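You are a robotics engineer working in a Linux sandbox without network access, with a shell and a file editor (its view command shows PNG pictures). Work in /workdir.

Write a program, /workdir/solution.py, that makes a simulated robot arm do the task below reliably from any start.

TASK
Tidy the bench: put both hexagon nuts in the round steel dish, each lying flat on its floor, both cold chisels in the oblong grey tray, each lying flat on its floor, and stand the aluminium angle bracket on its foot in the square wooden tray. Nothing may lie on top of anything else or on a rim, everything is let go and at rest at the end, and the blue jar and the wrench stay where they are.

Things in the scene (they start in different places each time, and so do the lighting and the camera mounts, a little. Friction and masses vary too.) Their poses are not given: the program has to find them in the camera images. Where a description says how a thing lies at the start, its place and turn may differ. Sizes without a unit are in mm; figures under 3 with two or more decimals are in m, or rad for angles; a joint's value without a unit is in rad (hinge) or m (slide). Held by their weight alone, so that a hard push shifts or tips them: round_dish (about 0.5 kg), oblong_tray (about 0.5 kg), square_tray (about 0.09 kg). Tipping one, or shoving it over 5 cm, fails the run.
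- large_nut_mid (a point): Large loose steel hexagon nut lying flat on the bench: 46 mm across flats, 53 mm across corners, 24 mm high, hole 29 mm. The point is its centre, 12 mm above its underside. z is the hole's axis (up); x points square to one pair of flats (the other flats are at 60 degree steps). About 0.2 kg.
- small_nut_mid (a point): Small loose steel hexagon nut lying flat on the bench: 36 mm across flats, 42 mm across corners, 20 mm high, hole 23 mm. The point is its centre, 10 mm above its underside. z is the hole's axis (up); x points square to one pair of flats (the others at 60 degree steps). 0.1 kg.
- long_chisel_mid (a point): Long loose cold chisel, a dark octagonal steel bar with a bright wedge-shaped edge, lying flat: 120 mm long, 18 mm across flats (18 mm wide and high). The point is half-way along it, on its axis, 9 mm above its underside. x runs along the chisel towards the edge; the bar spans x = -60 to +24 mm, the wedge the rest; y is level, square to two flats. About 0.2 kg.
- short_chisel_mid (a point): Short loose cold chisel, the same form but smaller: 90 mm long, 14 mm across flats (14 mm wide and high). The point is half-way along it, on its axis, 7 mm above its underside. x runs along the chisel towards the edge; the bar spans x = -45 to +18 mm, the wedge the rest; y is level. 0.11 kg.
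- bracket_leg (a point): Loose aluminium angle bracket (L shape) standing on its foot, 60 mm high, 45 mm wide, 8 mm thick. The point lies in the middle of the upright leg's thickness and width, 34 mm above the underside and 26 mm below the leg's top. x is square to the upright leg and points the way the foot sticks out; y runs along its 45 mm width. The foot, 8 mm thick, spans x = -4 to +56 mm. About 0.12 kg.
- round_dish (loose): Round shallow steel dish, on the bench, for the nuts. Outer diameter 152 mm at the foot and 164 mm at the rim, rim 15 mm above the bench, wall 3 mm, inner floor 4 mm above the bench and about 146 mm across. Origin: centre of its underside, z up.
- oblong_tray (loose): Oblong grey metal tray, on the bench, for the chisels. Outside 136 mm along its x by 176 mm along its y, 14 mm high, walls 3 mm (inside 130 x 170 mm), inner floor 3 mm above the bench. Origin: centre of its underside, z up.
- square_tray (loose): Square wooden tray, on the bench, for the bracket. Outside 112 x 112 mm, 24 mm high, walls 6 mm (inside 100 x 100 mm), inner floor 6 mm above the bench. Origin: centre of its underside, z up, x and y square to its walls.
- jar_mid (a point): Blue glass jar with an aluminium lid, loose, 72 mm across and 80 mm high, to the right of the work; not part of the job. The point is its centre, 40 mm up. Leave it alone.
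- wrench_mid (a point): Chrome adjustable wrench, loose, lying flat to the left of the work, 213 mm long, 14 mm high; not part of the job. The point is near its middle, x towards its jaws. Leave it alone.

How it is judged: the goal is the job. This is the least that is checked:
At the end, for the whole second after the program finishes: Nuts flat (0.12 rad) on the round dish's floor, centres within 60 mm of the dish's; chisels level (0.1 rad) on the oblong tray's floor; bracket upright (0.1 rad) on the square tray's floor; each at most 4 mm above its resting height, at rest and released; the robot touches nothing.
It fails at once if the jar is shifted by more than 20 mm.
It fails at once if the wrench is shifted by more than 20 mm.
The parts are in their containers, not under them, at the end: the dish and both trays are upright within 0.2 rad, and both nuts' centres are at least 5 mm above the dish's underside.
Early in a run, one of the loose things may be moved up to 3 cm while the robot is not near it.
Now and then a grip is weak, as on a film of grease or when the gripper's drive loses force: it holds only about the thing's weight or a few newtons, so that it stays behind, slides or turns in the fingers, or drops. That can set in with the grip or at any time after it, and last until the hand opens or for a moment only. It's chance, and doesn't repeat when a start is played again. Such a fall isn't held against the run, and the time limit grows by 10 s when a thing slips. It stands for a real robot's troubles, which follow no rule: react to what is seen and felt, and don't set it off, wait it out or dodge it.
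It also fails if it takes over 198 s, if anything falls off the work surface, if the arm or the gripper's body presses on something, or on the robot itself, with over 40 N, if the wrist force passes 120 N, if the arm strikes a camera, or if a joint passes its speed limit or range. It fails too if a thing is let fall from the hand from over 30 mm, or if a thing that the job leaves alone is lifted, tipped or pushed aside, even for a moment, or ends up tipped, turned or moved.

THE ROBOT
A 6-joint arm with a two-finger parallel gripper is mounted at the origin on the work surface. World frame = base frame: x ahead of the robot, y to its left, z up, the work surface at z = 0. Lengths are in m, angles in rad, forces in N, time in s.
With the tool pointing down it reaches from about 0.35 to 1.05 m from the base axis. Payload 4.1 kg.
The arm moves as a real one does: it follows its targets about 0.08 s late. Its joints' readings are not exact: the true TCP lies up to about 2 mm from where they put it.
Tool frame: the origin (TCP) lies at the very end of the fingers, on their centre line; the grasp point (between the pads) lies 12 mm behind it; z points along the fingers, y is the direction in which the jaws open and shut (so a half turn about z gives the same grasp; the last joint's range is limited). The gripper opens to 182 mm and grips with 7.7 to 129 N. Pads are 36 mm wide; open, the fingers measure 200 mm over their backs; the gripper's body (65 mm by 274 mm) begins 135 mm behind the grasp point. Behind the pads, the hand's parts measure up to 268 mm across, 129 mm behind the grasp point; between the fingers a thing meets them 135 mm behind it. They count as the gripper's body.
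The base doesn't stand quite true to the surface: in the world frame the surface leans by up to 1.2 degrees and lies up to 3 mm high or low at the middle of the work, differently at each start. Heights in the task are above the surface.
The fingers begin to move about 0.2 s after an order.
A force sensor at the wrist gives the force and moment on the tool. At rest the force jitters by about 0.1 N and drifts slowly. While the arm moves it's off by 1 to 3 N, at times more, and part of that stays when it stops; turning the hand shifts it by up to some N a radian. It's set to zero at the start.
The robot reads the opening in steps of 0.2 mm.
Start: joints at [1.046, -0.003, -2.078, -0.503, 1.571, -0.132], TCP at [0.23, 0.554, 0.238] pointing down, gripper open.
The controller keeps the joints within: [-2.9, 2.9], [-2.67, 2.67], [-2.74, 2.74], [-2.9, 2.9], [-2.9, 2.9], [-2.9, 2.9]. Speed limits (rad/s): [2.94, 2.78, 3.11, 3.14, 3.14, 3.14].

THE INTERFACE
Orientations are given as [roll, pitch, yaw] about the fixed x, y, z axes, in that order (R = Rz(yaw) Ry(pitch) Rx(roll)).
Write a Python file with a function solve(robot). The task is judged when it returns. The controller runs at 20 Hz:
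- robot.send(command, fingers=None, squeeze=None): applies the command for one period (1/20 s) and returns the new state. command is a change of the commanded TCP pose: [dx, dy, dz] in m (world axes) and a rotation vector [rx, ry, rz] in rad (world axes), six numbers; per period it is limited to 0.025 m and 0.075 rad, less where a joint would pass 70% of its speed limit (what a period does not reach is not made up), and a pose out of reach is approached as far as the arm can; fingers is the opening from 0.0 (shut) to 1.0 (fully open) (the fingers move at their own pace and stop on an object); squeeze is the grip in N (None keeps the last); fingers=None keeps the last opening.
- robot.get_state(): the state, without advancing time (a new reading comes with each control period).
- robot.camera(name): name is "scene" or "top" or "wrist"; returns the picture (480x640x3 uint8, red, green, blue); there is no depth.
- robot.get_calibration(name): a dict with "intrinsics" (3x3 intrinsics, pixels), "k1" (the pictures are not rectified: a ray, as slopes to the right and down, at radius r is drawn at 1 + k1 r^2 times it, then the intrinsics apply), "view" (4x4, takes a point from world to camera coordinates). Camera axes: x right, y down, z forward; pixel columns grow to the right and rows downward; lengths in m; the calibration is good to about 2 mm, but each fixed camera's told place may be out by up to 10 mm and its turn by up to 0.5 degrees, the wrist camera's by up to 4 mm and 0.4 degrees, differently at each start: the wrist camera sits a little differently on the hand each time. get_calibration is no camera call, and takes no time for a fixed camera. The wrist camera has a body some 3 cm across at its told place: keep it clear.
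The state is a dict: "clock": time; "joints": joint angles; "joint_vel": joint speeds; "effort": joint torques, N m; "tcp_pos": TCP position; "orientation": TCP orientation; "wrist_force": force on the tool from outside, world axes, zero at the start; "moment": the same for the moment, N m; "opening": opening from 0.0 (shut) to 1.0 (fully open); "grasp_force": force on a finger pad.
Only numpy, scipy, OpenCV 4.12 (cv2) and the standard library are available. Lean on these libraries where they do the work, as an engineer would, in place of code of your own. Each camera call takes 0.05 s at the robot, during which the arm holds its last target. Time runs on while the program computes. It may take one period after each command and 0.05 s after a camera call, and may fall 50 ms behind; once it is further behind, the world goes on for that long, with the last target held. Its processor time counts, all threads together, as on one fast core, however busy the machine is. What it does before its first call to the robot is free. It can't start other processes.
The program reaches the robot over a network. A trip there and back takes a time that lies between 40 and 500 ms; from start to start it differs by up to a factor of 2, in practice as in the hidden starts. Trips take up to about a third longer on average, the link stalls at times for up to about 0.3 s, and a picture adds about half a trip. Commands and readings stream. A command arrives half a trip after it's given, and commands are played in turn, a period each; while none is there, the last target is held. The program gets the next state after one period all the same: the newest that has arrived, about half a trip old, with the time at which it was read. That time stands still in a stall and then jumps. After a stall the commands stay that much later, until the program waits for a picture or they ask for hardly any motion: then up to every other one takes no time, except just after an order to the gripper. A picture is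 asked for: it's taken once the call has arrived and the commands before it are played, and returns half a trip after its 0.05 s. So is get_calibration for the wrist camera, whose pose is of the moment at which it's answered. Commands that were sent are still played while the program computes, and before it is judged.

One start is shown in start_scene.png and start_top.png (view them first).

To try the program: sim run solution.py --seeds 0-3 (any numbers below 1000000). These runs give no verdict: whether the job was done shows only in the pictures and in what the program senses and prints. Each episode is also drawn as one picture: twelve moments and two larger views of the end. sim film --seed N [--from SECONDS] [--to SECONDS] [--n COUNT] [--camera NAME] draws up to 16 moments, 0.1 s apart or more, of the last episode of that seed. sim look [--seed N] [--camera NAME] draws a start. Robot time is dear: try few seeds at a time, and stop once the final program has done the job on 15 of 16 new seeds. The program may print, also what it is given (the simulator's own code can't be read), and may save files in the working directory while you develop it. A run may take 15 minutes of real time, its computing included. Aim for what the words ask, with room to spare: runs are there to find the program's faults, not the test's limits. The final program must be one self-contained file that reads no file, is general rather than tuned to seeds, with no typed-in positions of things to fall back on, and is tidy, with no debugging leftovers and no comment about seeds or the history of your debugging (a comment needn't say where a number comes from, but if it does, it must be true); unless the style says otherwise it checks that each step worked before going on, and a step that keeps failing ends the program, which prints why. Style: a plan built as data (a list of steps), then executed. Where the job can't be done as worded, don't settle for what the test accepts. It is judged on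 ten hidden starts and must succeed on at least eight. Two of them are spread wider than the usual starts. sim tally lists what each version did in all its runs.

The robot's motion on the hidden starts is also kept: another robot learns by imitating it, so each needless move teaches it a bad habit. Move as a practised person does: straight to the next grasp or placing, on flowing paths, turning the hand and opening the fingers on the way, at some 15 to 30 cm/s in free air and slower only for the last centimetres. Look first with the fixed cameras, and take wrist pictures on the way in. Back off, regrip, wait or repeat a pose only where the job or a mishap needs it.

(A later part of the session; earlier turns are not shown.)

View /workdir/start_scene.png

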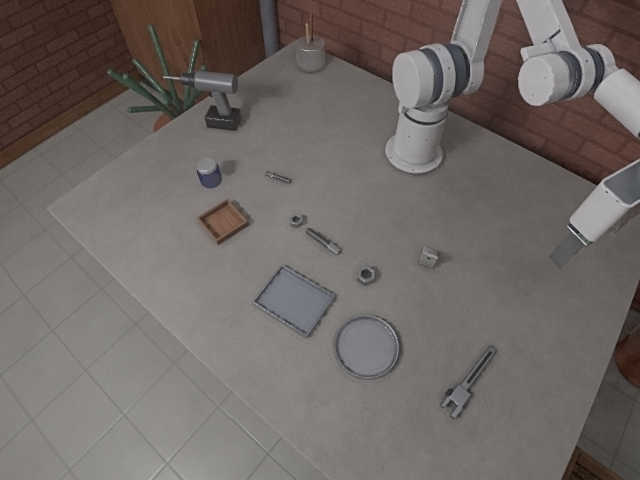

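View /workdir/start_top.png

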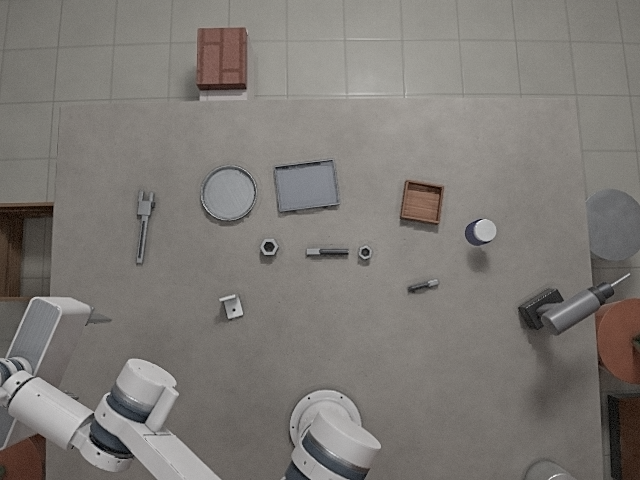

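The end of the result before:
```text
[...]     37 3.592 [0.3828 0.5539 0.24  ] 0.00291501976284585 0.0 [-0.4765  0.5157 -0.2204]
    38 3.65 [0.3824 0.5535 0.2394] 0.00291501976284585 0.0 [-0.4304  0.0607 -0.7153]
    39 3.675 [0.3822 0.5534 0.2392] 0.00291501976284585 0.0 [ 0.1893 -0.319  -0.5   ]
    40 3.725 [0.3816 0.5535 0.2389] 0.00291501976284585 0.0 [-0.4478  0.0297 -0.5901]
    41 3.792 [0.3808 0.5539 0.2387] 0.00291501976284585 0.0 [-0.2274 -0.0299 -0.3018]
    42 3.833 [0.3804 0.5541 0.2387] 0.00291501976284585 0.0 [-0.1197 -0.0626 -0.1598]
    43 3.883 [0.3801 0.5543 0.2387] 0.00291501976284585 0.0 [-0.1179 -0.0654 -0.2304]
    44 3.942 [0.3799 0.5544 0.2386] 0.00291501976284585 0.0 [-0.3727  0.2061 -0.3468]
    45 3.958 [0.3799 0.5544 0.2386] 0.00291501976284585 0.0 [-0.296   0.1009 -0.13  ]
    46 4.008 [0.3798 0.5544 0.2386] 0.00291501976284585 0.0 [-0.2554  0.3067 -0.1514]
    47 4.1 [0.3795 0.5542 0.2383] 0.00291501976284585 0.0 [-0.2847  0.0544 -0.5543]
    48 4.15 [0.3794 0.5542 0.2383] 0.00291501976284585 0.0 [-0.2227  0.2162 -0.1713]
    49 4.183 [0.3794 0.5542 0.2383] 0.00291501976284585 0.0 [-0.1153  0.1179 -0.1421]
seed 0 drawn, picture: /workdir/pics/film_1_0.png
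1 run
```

```bash
cd /workdir; python3 -c "
import cv2,numpy as np,pickle
D=pickle.load(open('data/probe.pkl','rb'))
I=[d[1][...,::-1] for d in D]
z=cv2.resize(I[0][140:320,150:534],None,fx=5,fy=5,interpolation=cv2.INTER_CUBIC)
cv2.imwrite('m.png',np.vstack([np.hstack(I[3:6]),z]))"
```

View /workdir/m.png

View /workdir/pics/film_1_0.png

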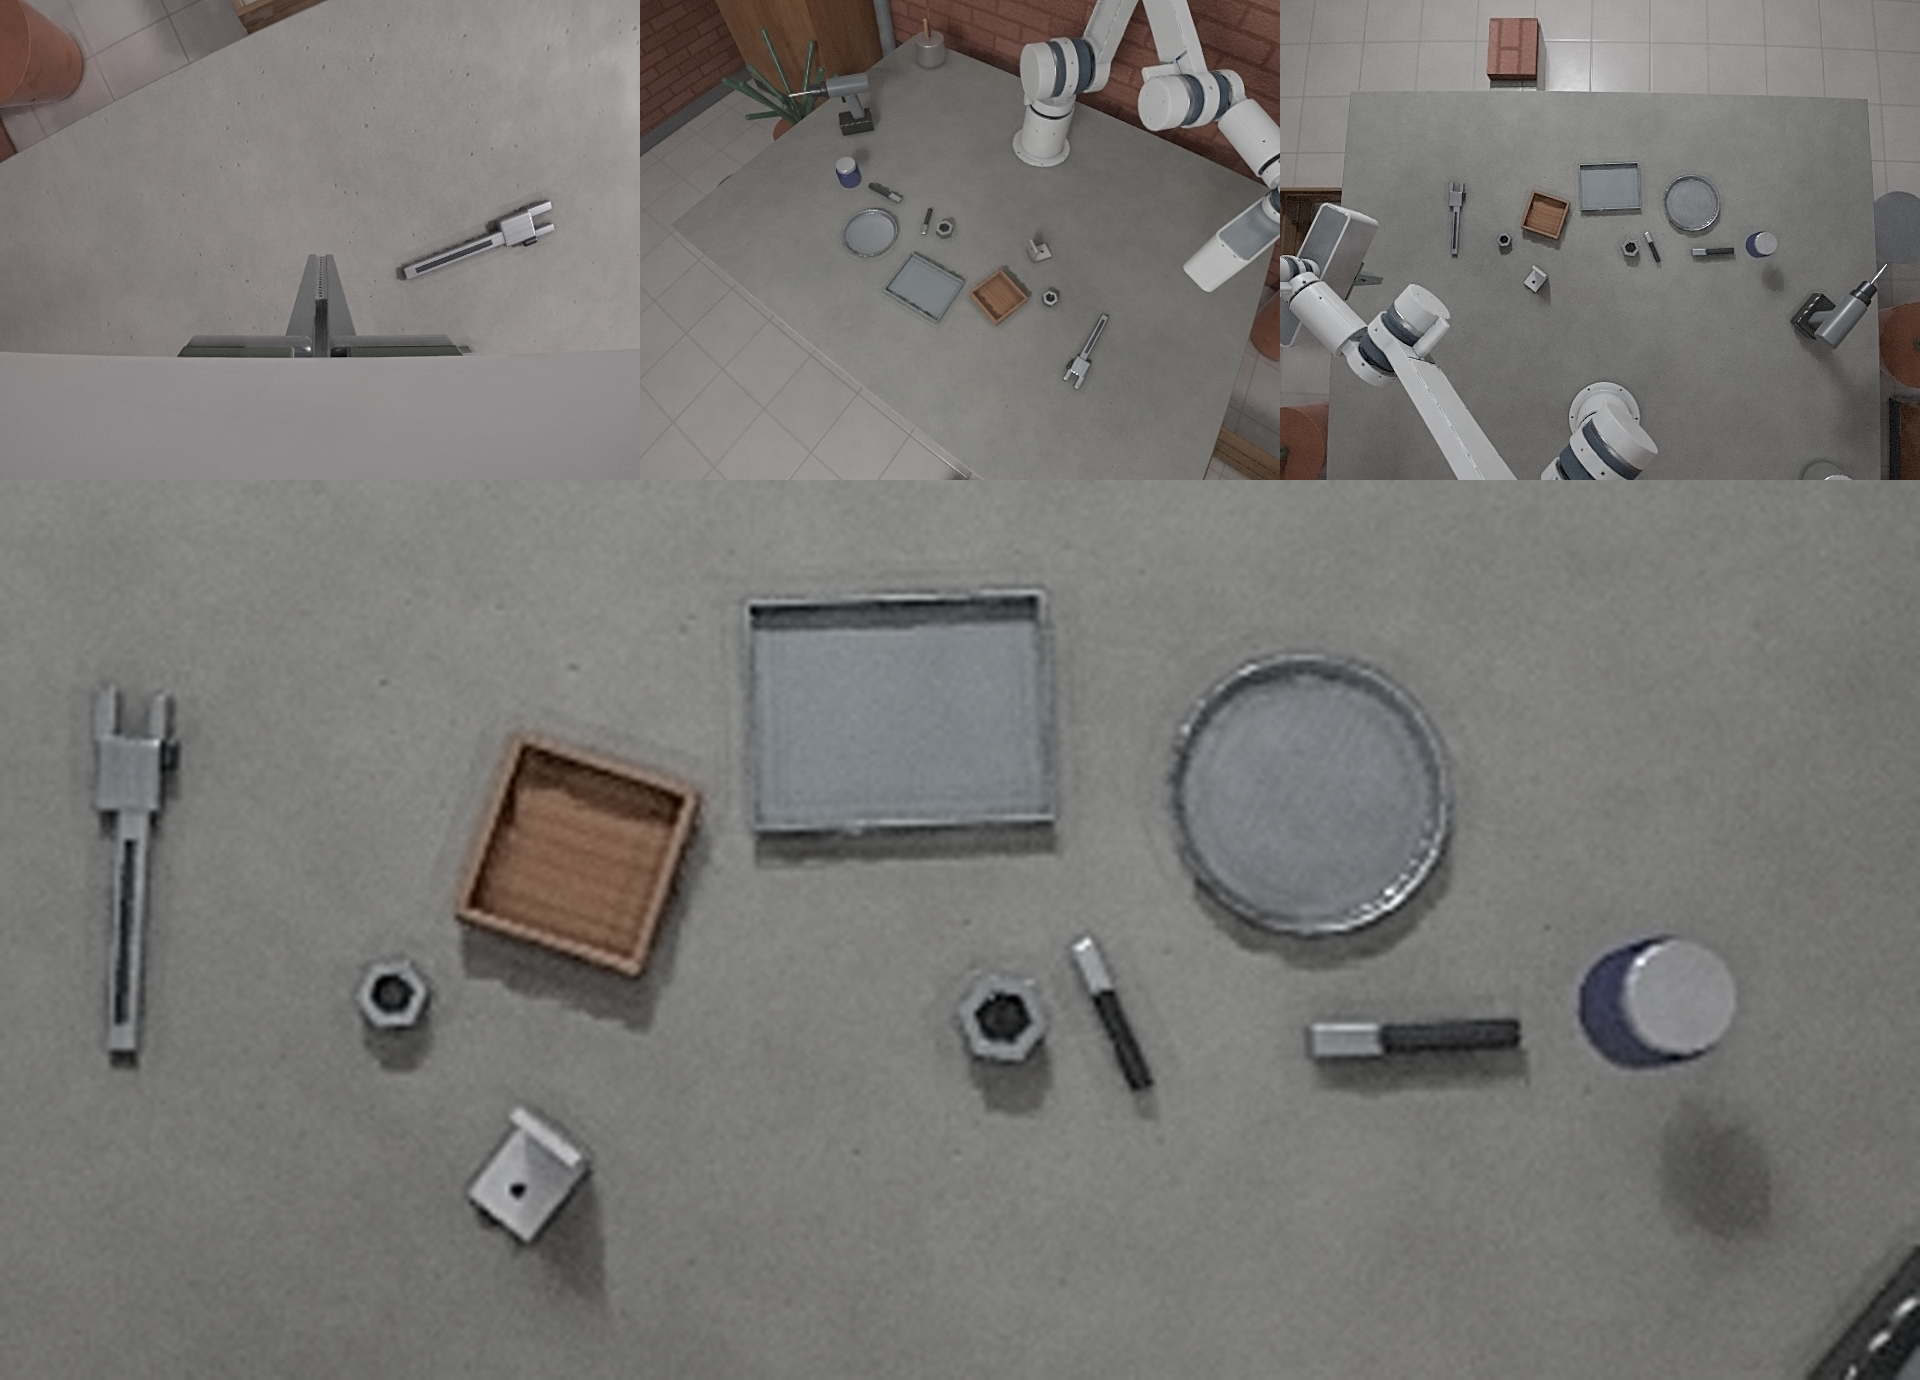

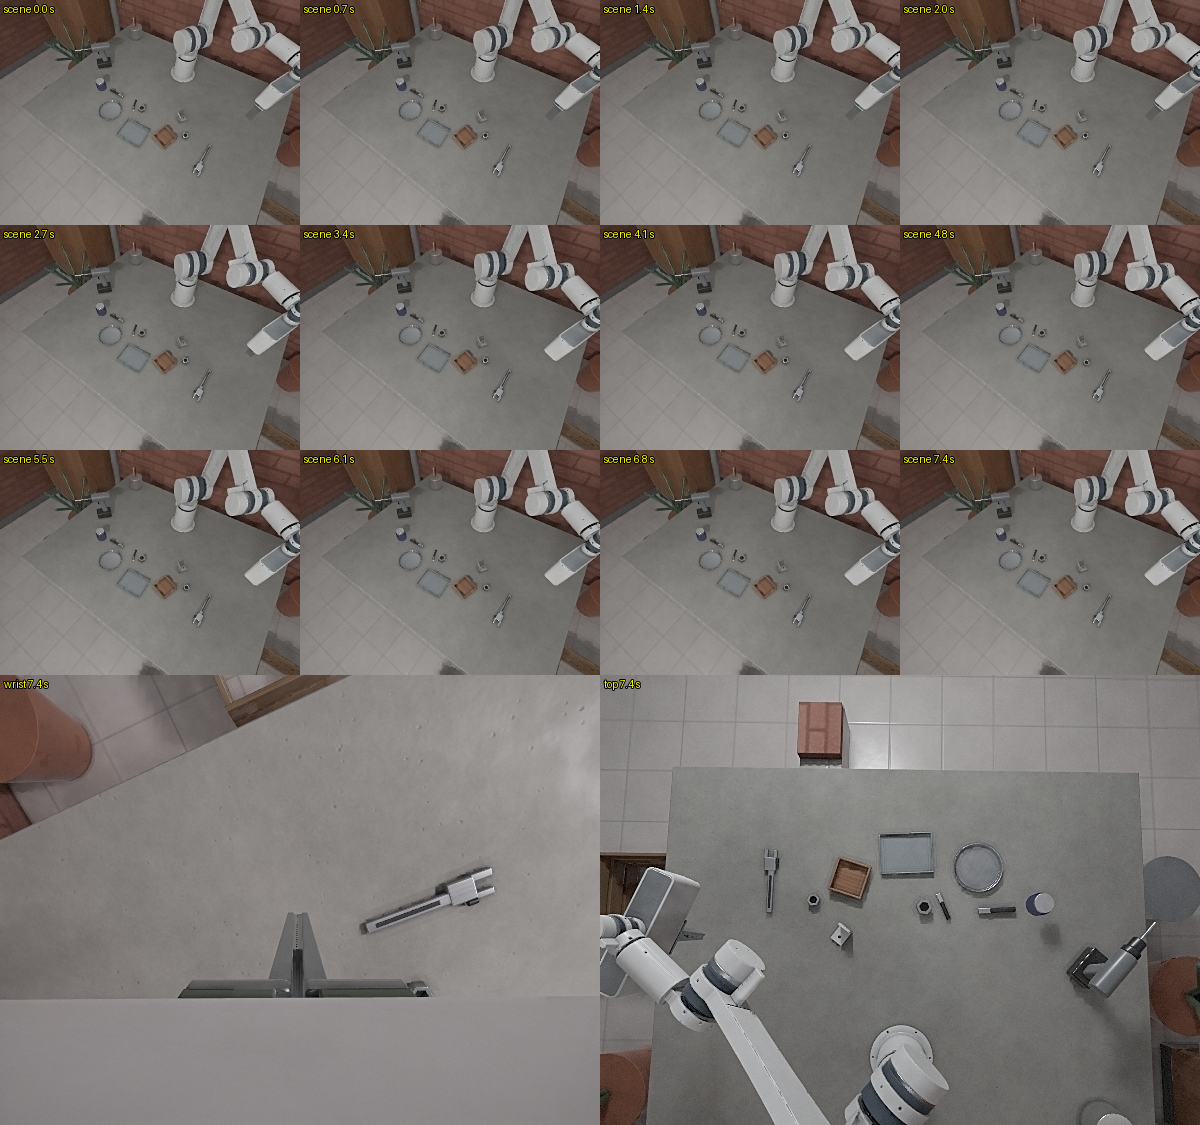

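```bash
cd /workdir; cat > probe2.py <<'E'
import numpy as np, pickle, time, os
from scipy.spatial.transform import Rotation as Rot
np.set_printoptions(precision=4,suppress=True,linewidth=160)
def solve(robot):
    D=[];L=[];Tz=[]
    def snap(n):
        im=robot.camera(n); s0=robot.get_state(); c=robot.get_calibration(n); s=robot.get_state()
        D.append((n,im,c,s,s0)); return c,s
    for n in ('top','scene','wrist'): c,s=snap(n)
    cur=np.r_[s['tcp_pos'],s['orientation'][2]]
    def go(p,f=None):
        nonlocal cur
        d=p-cur; cur=p.copy(); s=robot.send([*d[:3],0,0,d[3]],fingers=f); L.append((cur.copy(),s)); return s
    def move(p,f=None):
        p=np.array(p,float);a=cur.copy();T=max(np.linalg.norm((p-a)[:3])/.22,abs(p[3]-a[3])/.7,.7);n=int(T*20)
        for i in range(1,n+1):
            u=i/n; go(a+(p-a)*(10*u**3-15*u**4+6*u**5),f)
    def touch(x,y,yaw):
        move([x,y,.11,yaw],.3);move([x,y,.016,yaw])
        for i in range(8): s=go(cur)
        f0=s['wrist_force'][2]
        while s['wrist_force'][2]-f0<5 and cur[2]>-.02: s=go(cur-[0,0,.0005,0])
        Tz.append(s['tcp_pos']); print('touch',s['tcp_pos'],cur,s['wrist_force'])
        move([x,y,.11,yaw])
    touch(.25,.35,.9)
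    for y,yaw,f in ((.28,.9,.5),(.1,-.6,.4),(-.1,.9,.3),(-.28,-.9,.2)):
        move([.48,y,.10,yaw],f); snap('wrist')
    touch(.82,-.25,-.3)
    for y,yaw,f in ((-.25,-.3,.1),(0,0,.25),(.22,.3,.45)):
        move([.62,y,.10,yaw],f); snap('wrist')
    snap('top');snap('scene')
    touch(.82,.2,.3)
    k=int(D[0][2]['intrinsics'][0,0]*1000)
    print(k);pickle.dump((D,L,Tz),open(f'/workdir/data/p2_{k}.pkl','wb'))
E
sim run probe2.py --seeds 1-3
cat > probe3.py <<'E'
import pickle
def solve(robot):
    D=[]
    for n in ('top','scene','wrist'):
        im=robot.camera(n); c=robot.get_calibration(n); s=robot.get_state(); D.append((n,im,c,s,s))
    k=int(D[0][2]['intrinsics'][0,0]*1000)
    print(k);pickle.dump((D,[],[]),open(f'/workdir/data/p3_{k}.pkl','wb'))
E
sim run probe3.py --seeds 10-25 | grep -v -e peaks -e printed -e drawn | paste - -
```

```text
seed 1: stopped at 5.45 s: the force at the wrist passed 120 N (5.45 s)
  peaks (forces smoothed over 0.04 s; joint_speed as a share of its limit): {'wrist_N': 123.68, 'joint_speed': 0.4}
  printed:
    touch [0.2505 0.3504 0.0035] [ 0.25   0.35  -0.001  0.9  ] [ -9.3366 -11.8844  28.3205]
seed 2: stopped at 5.34 s: the force at the wrist passed 120 N (5.34 s)
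  peaks (forces smoothed over 0.04 s; joint_speed as a share of its limit): {'wrist_N': 122.9, 'joint_speed': 0.4}
  printed:
    touch [0.2505 0.3505 0.0028] [ 0.25    0.35   -0.0015  0.9   ] [-18.6644 -22.5092  45.2216]
seed 3: stopped at 6.66 s: the force at the wrist passed 120 N (6.66 s)
  peaks (forces smoothed over 0.04 s; joint_speed as a share of its limit): {'wrist_N': 120.94, 'joint_speed': 0.4}
  printed:
    touch [ 0.2506  0.3506 -0.005 ] [ 0.25    0.35   -0.0105  0.9   ] [-2.063  -1.5517  6.4625]
seed 1 drawn, picture: /workdir/pics/film_4_1.png
seed 2 drawn, picture: /workdir/pics/film_4_2.png
seed 3 drawn, picture: /workdir/pics/film_4_3.png
3 run
seed 10: ran (2.81 s)	    455127
seed 11: ran (2.61 s)	    455127
seed 12: ran (3.23 s)	    455127
seed 13: ran (3.32 s)	    455127
seed 14: ran (2.8 s)	    455127
seed 15: ran (2.69 s)	    455127
seed 16: ran (2.66 s)	    455127
seed 17: ran (3.54 s)	    455127
seed 18: ran (2.82 s)	    455127
seed 19: ran (2.72 s)	    455127
seed 20: ran (2.76 s)	    455127
seed 21: ran (3.38 s)	    455127
seed 22: ran (3.07 s)	    455127
seed 23: ran (2.63 s)	    455127
seed 24: ran (2.59 s)	    455127
seed 25: ran (2.59 s)	    455127
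16 run
```

```bash
cd /workdir; mv data/p3_455127.pkl data/p3_25.pkl
sed -i "s/k=int(D\[0\]\[2\]\['intrinsics'\]\[0,0\]\*1000)/k=int(D[0][2]['view'][2,3]*1e6)/" probe2.py probe3.py
sed -i "s/\[0,0,.0005,0\]/[0,0,.0001,0]/; s/-f0<5/-f0<2.5/; s/move(\[x,y,.016,yaw\])/move([x,y,.013,yaw])/" probe2.py
sim run probe2.py --seeds 1-3;  sim run probe3.py --seeds 10-21 | grep -v -e peaks -e printed -e drawn | paste - -
```

```text
seed 1: ran (55.33 s)
  peaks (forces smoothed over 0.04 s; joint_speed as a share of its limit): {'wrist_N': 56.91, 'joint_speed': 0.54}
  printed:
    touch [0.2503 0.3502 0.0036] [0.25   0.35   0.0022 0.9   ] [-1.3531 -0.9941  3.4268]
    touch [ 0.8201 -0.2486 -0.0064] [ 0.82   -0.25   -0.0076 -0.3   ] [-2.5326  0.8614  3.1183]
    touch [ 0.8206  0.1996 -0.0072] [ 0.82    0.2    -0.0089  0.3   ] [0.1279 0.3939 3.7814]
    1260841
seed 2: ran (49.79 s)
  peaks (forces smoothed over 0.04 s; joint_speed as a share of its limit): {'wrist_N': 63.49, 'joint_speed': 0.54}
  printed:
    touch [0.2503 0.3503 0.0031] [0.25   0.35   0.0016 0.9   ] [-1.7609 -2.7153  5.0155]
    touch [ 0.8201 -0.2486 -0.0047] [ 0.82   -0.25   -0.0059 -0.3   ] [-5.3184  1.097   5.7806]
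    touch [0.8197 0.2003 0.0016] [0.82   0.2    0.0006 0.3   ] [-2.7009 -1.2903  3.6093]
    1256977
seed 3: ran (51.51 s)
  peaks (forces smoothed over 0.04 s; joint_speed as a share of its limit): {'wrist_N': 58.09, 'joint_speed': 0.54}
  printed:
    touch [ 0.2505  0.3505 -0.0049] [ 0.25    0.35   -0.0066  0.9   ] [-1.0522 -0.8012  1.4216]
    touch [ 0.8195 -0.2501  0.0012] [ 0.82 -0.25  0.   -0.3 ] [-1.7358  0.4852  2.2149]
    touch [0.8196 0.2011 0.0037] [0.82   0.2    0.0025 0.3   ] [-1.3614 -0.3751  2.0694]
    1295142
seed 1 drawn, picture: /workdir/pics/film_23_1.png
seed 2 drawn, picture: /workdir/pics/film_23_2.png
seed 3 drawn, picture: /workdir/pics/film_23_3.png
3 run
seed 10: ran (2.81 s)	    1281386
seed 11: ran (2.61 s)	    1296580
seed 12: ran (3.23 s)	    1260223
seed 13: ran (3.32 s)	    1299612
seed 14: ran (2.8 s)	    1262357
seed 15: ran (2.69 s)	    1283812
seed 16: ran (2.66 s)	    1251990
seed 17: ran (3.54 s)	    1287232
seed 18: ran (2.82 s)	    1276098
seed 19: ran (2.72 s)	    1270473
seed 20: ran (2.76 s)	    1292549
seed 21: ran (3.38 s)	    1318758
12 run
```

```bash
cd /workdir; python3 -c "
import cv2,numpy as np,pickle,glob
from scipy.spatial.transform import Rotation as Rot
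np.set_printoptions(precision=4,suppress=True,linewidth=160)
I=[]
for f in sorted(glob.glob('data/p2*')):
  D,L,T=pickle.load(open(f,'rb'))
  I+=[D[i][1][...,::-1] for i in (3,5,8)]
  for d in D:
    if d[0]=='wrist':
      s=d[3];T=np.eye(4);T[:3,:3]=Rot.from_euler('xyz',s['orientation']).as_matrix();T[:3,3]=s['tcp_pos']
      H=np.linalg.inv(d[2]['view']@T); print(H[:3,3],Rot.from_matrix(H[:3,:3]).as_euler('xyz'),(d[4]['tcp_pos']-s['tcp_pos'])*1e3,d[4]['clock'],s['clock'])
cv2.imwrite('m.png',np.vstack([np.hstack(I[i:i+3]) for i in (0,3,6)]))
for f in sorted(glob.glob('data/p3*')):
  d=pickle.load(open(f,'rb'))[0][2]
  s=d[3];T=np.eye(4);T[:3,:3]=Rot.from_euler('xyz',s['orientation']).as_matrix();T[:3,3]=s['tcp_pos']
  H=np.linalg.inv(d[2]['view']@T); print(H[:3,3],Rot.from_matrix(H[:3,:3]).as_euler('xyz'),d[2]['k1'])
for c,s in L[:60]: print(c,round(s['clock'],2),s['tcp_pos'])
"; python3 -c "import matplotlib"
```

View /workdir/m.png

```text
[ 0.0843  0.0023 -0.2437] [-0.2342  0.0016  1.5716] [0.003  0.0009 0.0045] 1.05 1.2833
[ 0.0843  0.0023 -0.2437] [-0.2342  0.0016  1.5716] [-0.0102 -0.0079 -0.0115] 11.3333 11.6083
[ 0.0843  0.0023 -0.2437] [-0.2342  0.0016  1.5716] [0.4063 0.0266 0.2962] 14.125 14.3583
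[ 0.0843  0.0023 -0.2437] [-0.2342  0.0016  1.5716] [-1.9007  0.7283 -0.4224] 16.7917 17.125
[ 0.0843  0.0023 -0.2437] [-0.2342  0.0016  1.5716] [ 0.1243 -0.0938  0.1112] 20.2417 20.475
[ 0.0843  0.0023 -0.2437] [-0.2342  0.0016  1.5716] [1.3216 1.2077 0.6732] 34.6833 34.9167
[ 0.0843  0.0023 -0.2437] [-0.2342  0.0016  1.5716] [-0.007   0.0032 -0.0067] 36.4167 36.7083
[ 0.0843  0.0023 -0.2437] [-0.2342  0.0016  1.5716] [0.1945 0.0434 0.1359] 38.2833 38.5167
[ 0.0843  0.0023 -0.2437] [-0.2342  0.0016  1.5716] [-0.0004  0.0001  0.0021] 1.1667 1.4
[ 0.0843  0.0021 -0.2435] [-0.2344  0.0015  1.5713] [-0.4505  0.2804 -0.6611] 11.1917 11.4667
[ 0.0843  0.0023 -0.2436] [-0.2343  0.0016  1.5716] [0.331  0.0203 0.2394] 14.0583 14.2583
[ 0.0843  0.0023 -0.2437] [-0.2342  0.0016  1.5716] [-0.6902  0.2663 -0.1755] 16.875 17.125
[ 0.0843  0.0023 -0.2437] [-0.2342  0.0016  1.5716] [ 0.1941 -0.1594  0.1782] 20.1417 20.4167
[ 0.0843  0.0023 -0.2437] [-0.2342  0.0016  1.5716] [0.827  1.0281 0.3772] 35.4417 35.6917
[ 0.0843  0.0023 -0.2437] [-0.2342  0.0016  1.5716] [-0.0041  0.0009 -0.0074] 37.2167 37.5
[ 0.0843  0.0023 -0.2437] [-0.2342  0.0016  1.5716] [ 0.042  -0.0017  0.789 ] 38.9417 39.2
[ 0.0843  0.0023 -0.2437] [-0.2342  0.0016  1.5716] [-0.0011 -0.0015 -0.0015] 1.325 1.6583
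[ 0.0843  0.0023 -0.2437] [-0.2342  0.0016  1.5716] [-1.13    1.0946 -1.0777] 15.8917 16.2083
[ 0.0843  0.0023 -0.2437] [-0.2342  0.0016  1.5716] [0.4319 0.0208 0.3111] 18.8417 19.1583
[ 0.0843  0.0023 -0.2437] [-0.2342  0.0016  1.5716] [-0.8295  0.3156 -0.2435] 21.8 22.1167
[ 0.0843  0.0023 -0.2437] [-0.2343  0.0016  1.5716] [ 0.198  -0.1623  0.1771] 25.1917 25.5
[ 0.0843  0.0023 -0.2437] [-0.2342  0.0016  1.5716] [2.2589 0.9971 1.4631] 36.8083 37.125
[ 0.0843  0.0023 -0.2437] [-0.2342  0.0016  1.5716] [ 0.0071 -0.0004  0.0063] 38.75 39.0833
[ 0.0843  0.0023 -0.2437] [-0.2342  0.0016  1.5716] [0.2067 0.053  0.7848] 40.6083 40.9167
[ 0.0843  0.0023 -0.2437] [-0.2343  0.0016  1.5716] -0.07364756059660403
[ 0.0843  0.0023 -0.2437] [-0.2342  0.0016  1.5716] -0.07364756059660403
[ 0.0843  0.0023 -0.2437] [-0.2342  0.0016  1.5716] -0.07364756059660403
[ 0.0843  0.0023 -0.2437] [-0.2342  0.0016  1.5716] -0.07364756059660403
[ 0.0843  0.0023 -0.2437] [-0.2342  0.0016  1.5716] -0.07364756059660403
[ 0.0843  0.0023 -0.2437] [-0.2342  0.0016  1.5716] -0.07364756059660403
[ 0.0843  0.0023 -0.2437] [-0.2342  0.0016  1.5716] -0.07364756059660403
[ 0.0843  0.0023 -0.2437] [-0.2342  0.0016  1.5716] -0.07364756059660403
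[ 0.0843  0.0023 -0.2437] [-0.2342  0.0016  1.5716] -0.07364756059660403
[ 0.0843  0.0023 -0.2437] [-0.2342  0.0016  1.5716] -0.07364756059660403
[ 0.0843  0.0023 -0.2437] [-0.2342  0.0016  1.5716] -0.07364756059660403
[ 0.0843  0.0023 -0.2437] [-0.2342  0.0016  1.5716] -0.07364756059660403
[ 0.0843  0.0023 -0.2437] [-0.2342  0.0016  1.5716] -0.07364756059660403
[0.2294 0.5537 0.2376 1.1777] 1.71 [0.2294 0.5539 0.2378]
[0.2296 0.5524 0.2368 1.1759] 1.75 [0.2294 0.5539 0.2378]
[0.2299 0.5492 0.2348 1.1715] 1.81 [0.2294 0.5539 0.2378]
[0.2305 0.5435 0.2313 1.1639] 1.85 [0.2294 0.5539 0.2378]
[0.2313 0.5353 0.2261 1.1526] 1.9 [0.2294 0.5539 0.2378]
[0.2324 0.5244 0.2193 1.1378] 1.94 [0.2294 0.5539 0.2378]
[0.2337 0.5111 0.2109 1.1197] 2.0 [0.2294 0.5539 0.2378]
[0.2353 0.4958 0.2013 1.0987] 2.05 [0.2294 0.5539 0.2378]
[0.237  0.4789 0.1908 1.0757] 2.08 [0.2294 0.5539 0.2378]
[0.2388 0.461  0.1796 1.0514] 2.12 [0.2294 0.5539 0.2378]
[0.2406 0.4429 0.1682 1.0266] 2.17 [0.2294 0.5539 0.2378]
[0.2424 0.425  0.157  1.0023] 2.25 [0.2298 0.5515 0.2365]
[0.2441 0.4081 0.1464 0.9793] 2.28 [0.2301 0.5478 0.2342]
[0.2457 0.3928 0.1368 0.9583] 2.33 [0.2307 0.5394 0.2287]
[0.247  0.3795 0.1285 0.9402] 2.4 [0.2321 0.5239 0.2188]
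[0.2481 0.3686 0.1217 0.9254] 2.46 [0.2338 0.507  0.2083]
[0.249  0.3604 0.1165 0.9141] 2.5 [0.2351 0.4935 0.1998]
[0.2495 0.3547 0.113  0.9065] 2.55 [0.2369 0.4759 0.1889]
[0.2498 0.3515 0.111  0.9021] 2.61 [0.239  0.4546 0.1756]
[0.25   0.3502 0.1101 0.9003] 2.65 [0.2405 0.4392 0.166 ]
[0.25 0.35 0.11 0.9 ] 2.7 [0.2422 0.4214 0.1549]
[0.25   0.35   0.1097 0.9   ] 2.74 [0.2435 0.4075 0.1461]
[0.25   0.35   0.1077 0.9   ] 2.79 [0.2449 0.3922 0.1365]
[0.25   0.35   0.1033 0.9   ] 2.84 [0.2461 0.3792 0.1283]
[0.25  0.35  0.096 0.9  ] 2.88 [0.2468 0.3718 0.1236]
[0.25   0.35   0.0861 0.9   ] 2.96 [0.2481 0.3586 0.1152]
[0.25   0.35   0.0743 0.9   ] 3.01 [0.2488 0.3543 0.1124]
[0.25   0.35   0.0615 0.9   ] 3.06 [0.2494 0.3521 0.1112]
[0.25   0.35   0.0487 0.9   ] 3.11 [0.25   0.3516 0.1111]
[0.25   0.35   0.0369 0.9   ] 3.14 [0.2505 0.3519 0.1115]
[0.25  0.35  0.027 0.9  ] 3.19 [0.2517 0.3531 0.1126]
[0.25   0.35   0.0197 0.9   ] 3.25 [0.2534 0.3547 0.112 ]
[0.25   0.35   0.0153 0.9   ] 3.31 [0.2546 0.3559 0.1072]
[0.25   0.35   0.0133 0.9   ] 3.35 [0.2551 0.3564 0.1008]
[0.25  0.35  0.013 0.9  ] 3.4 [0.2554 0.3566 0.0904]
[0.25  0.35  0.013 0.9  ] 3.45 [0.2551 0.3564 0.0776]
[0.25  0.35  0.013 0.9  ] 3.5 [0.2544 0.3556 0.0635]
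[0.25  0.35  0.013 0.9  ] 3.55 [0.2532 0.3545 0.0494]
[0.25  0.35  0.013 0.9  ] 3.61 [0.2516 0.353  0.0344]
[0.25  0.35  0.013 0.9  ] 3.66 [0.2503 0.3517 0.024 ]
[0.25  0.35  0.013 0.9  ] 3.7 [0.2494 0.3508 0.0177]
[0.25  0.35  0.013 0.9  ] 3.74 [0.2489 0.3503 0.0138]
[0.25  0.35  0.013 0.9  ] 3.81 [0.249  0.3505 0.0121]
[0.25   0.35   0.0129 0.9   ] 3.84 [0.2495 0.3509 0.0126]
[0.25   0.35   0.0128 0.9   ] 3.88 [0.2499 0.3514 0.0132]
[0.25   0.35   0.0127 0.9   ] 3.94 [0.2504 0.3518 0.014 ]
[0.25   0.35   0.0126 0.9   ] 3.99 [0.2507 0.3521 0.0146]
[0.25   0.35   0.0125 0.9   ] 4.04 [0.2511 0.352  0.0149]
[0.25   0.35   0.0124 0.9   ] 4.09 [0.2511 0.3515 0.0148]
[0.25   0.35   0.0123 0.9   ] 4.13 [0.2509 0.3511 0.0146]
[0.25   0.35   0.0122 0.9   ] 4.18 [0.2507 0.3507 0.0145]
[0.25   0.35   0.0121 0.9   ] 4.25 [0.2506 0.3506 0.0144]
[0.25  0.35  0.012 0.9  ] 4.28 [0.2506 0.3506 0.0144]
[0.25   0.35   0.0119 0.9   ] 4.3 [0.2507 0.3506 0.0145]
[0.25   0.35   0.0118 0.9   ] 4.4 [0.2511 0.3511 0.0149]
[0.25   0.35   0.0117 0.9   ] 4.43 [0.2512 0.3511 0.015 ]
[0.25   0.35   0.0116 0.9   ] 4.48 [0.2513 0.3512 0.0151]
[0.25   0.35   0.0115 0.9   ] 4.55 [0.2514 0.3514 0.0151]
[0.25   0.35   0.0114 0.9   ] 4.61 [0.2513 0.3513 0.0148]
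[0.25   0.35   0.0113 0.9   ] 4.65 [0.2512 0.3511 0.0144]
Traceback (most recent call last):
  File "<string>", line 1, in <module>
    import matplotlib
ModuleNotFoundError: No module named 'matplotlib'
```

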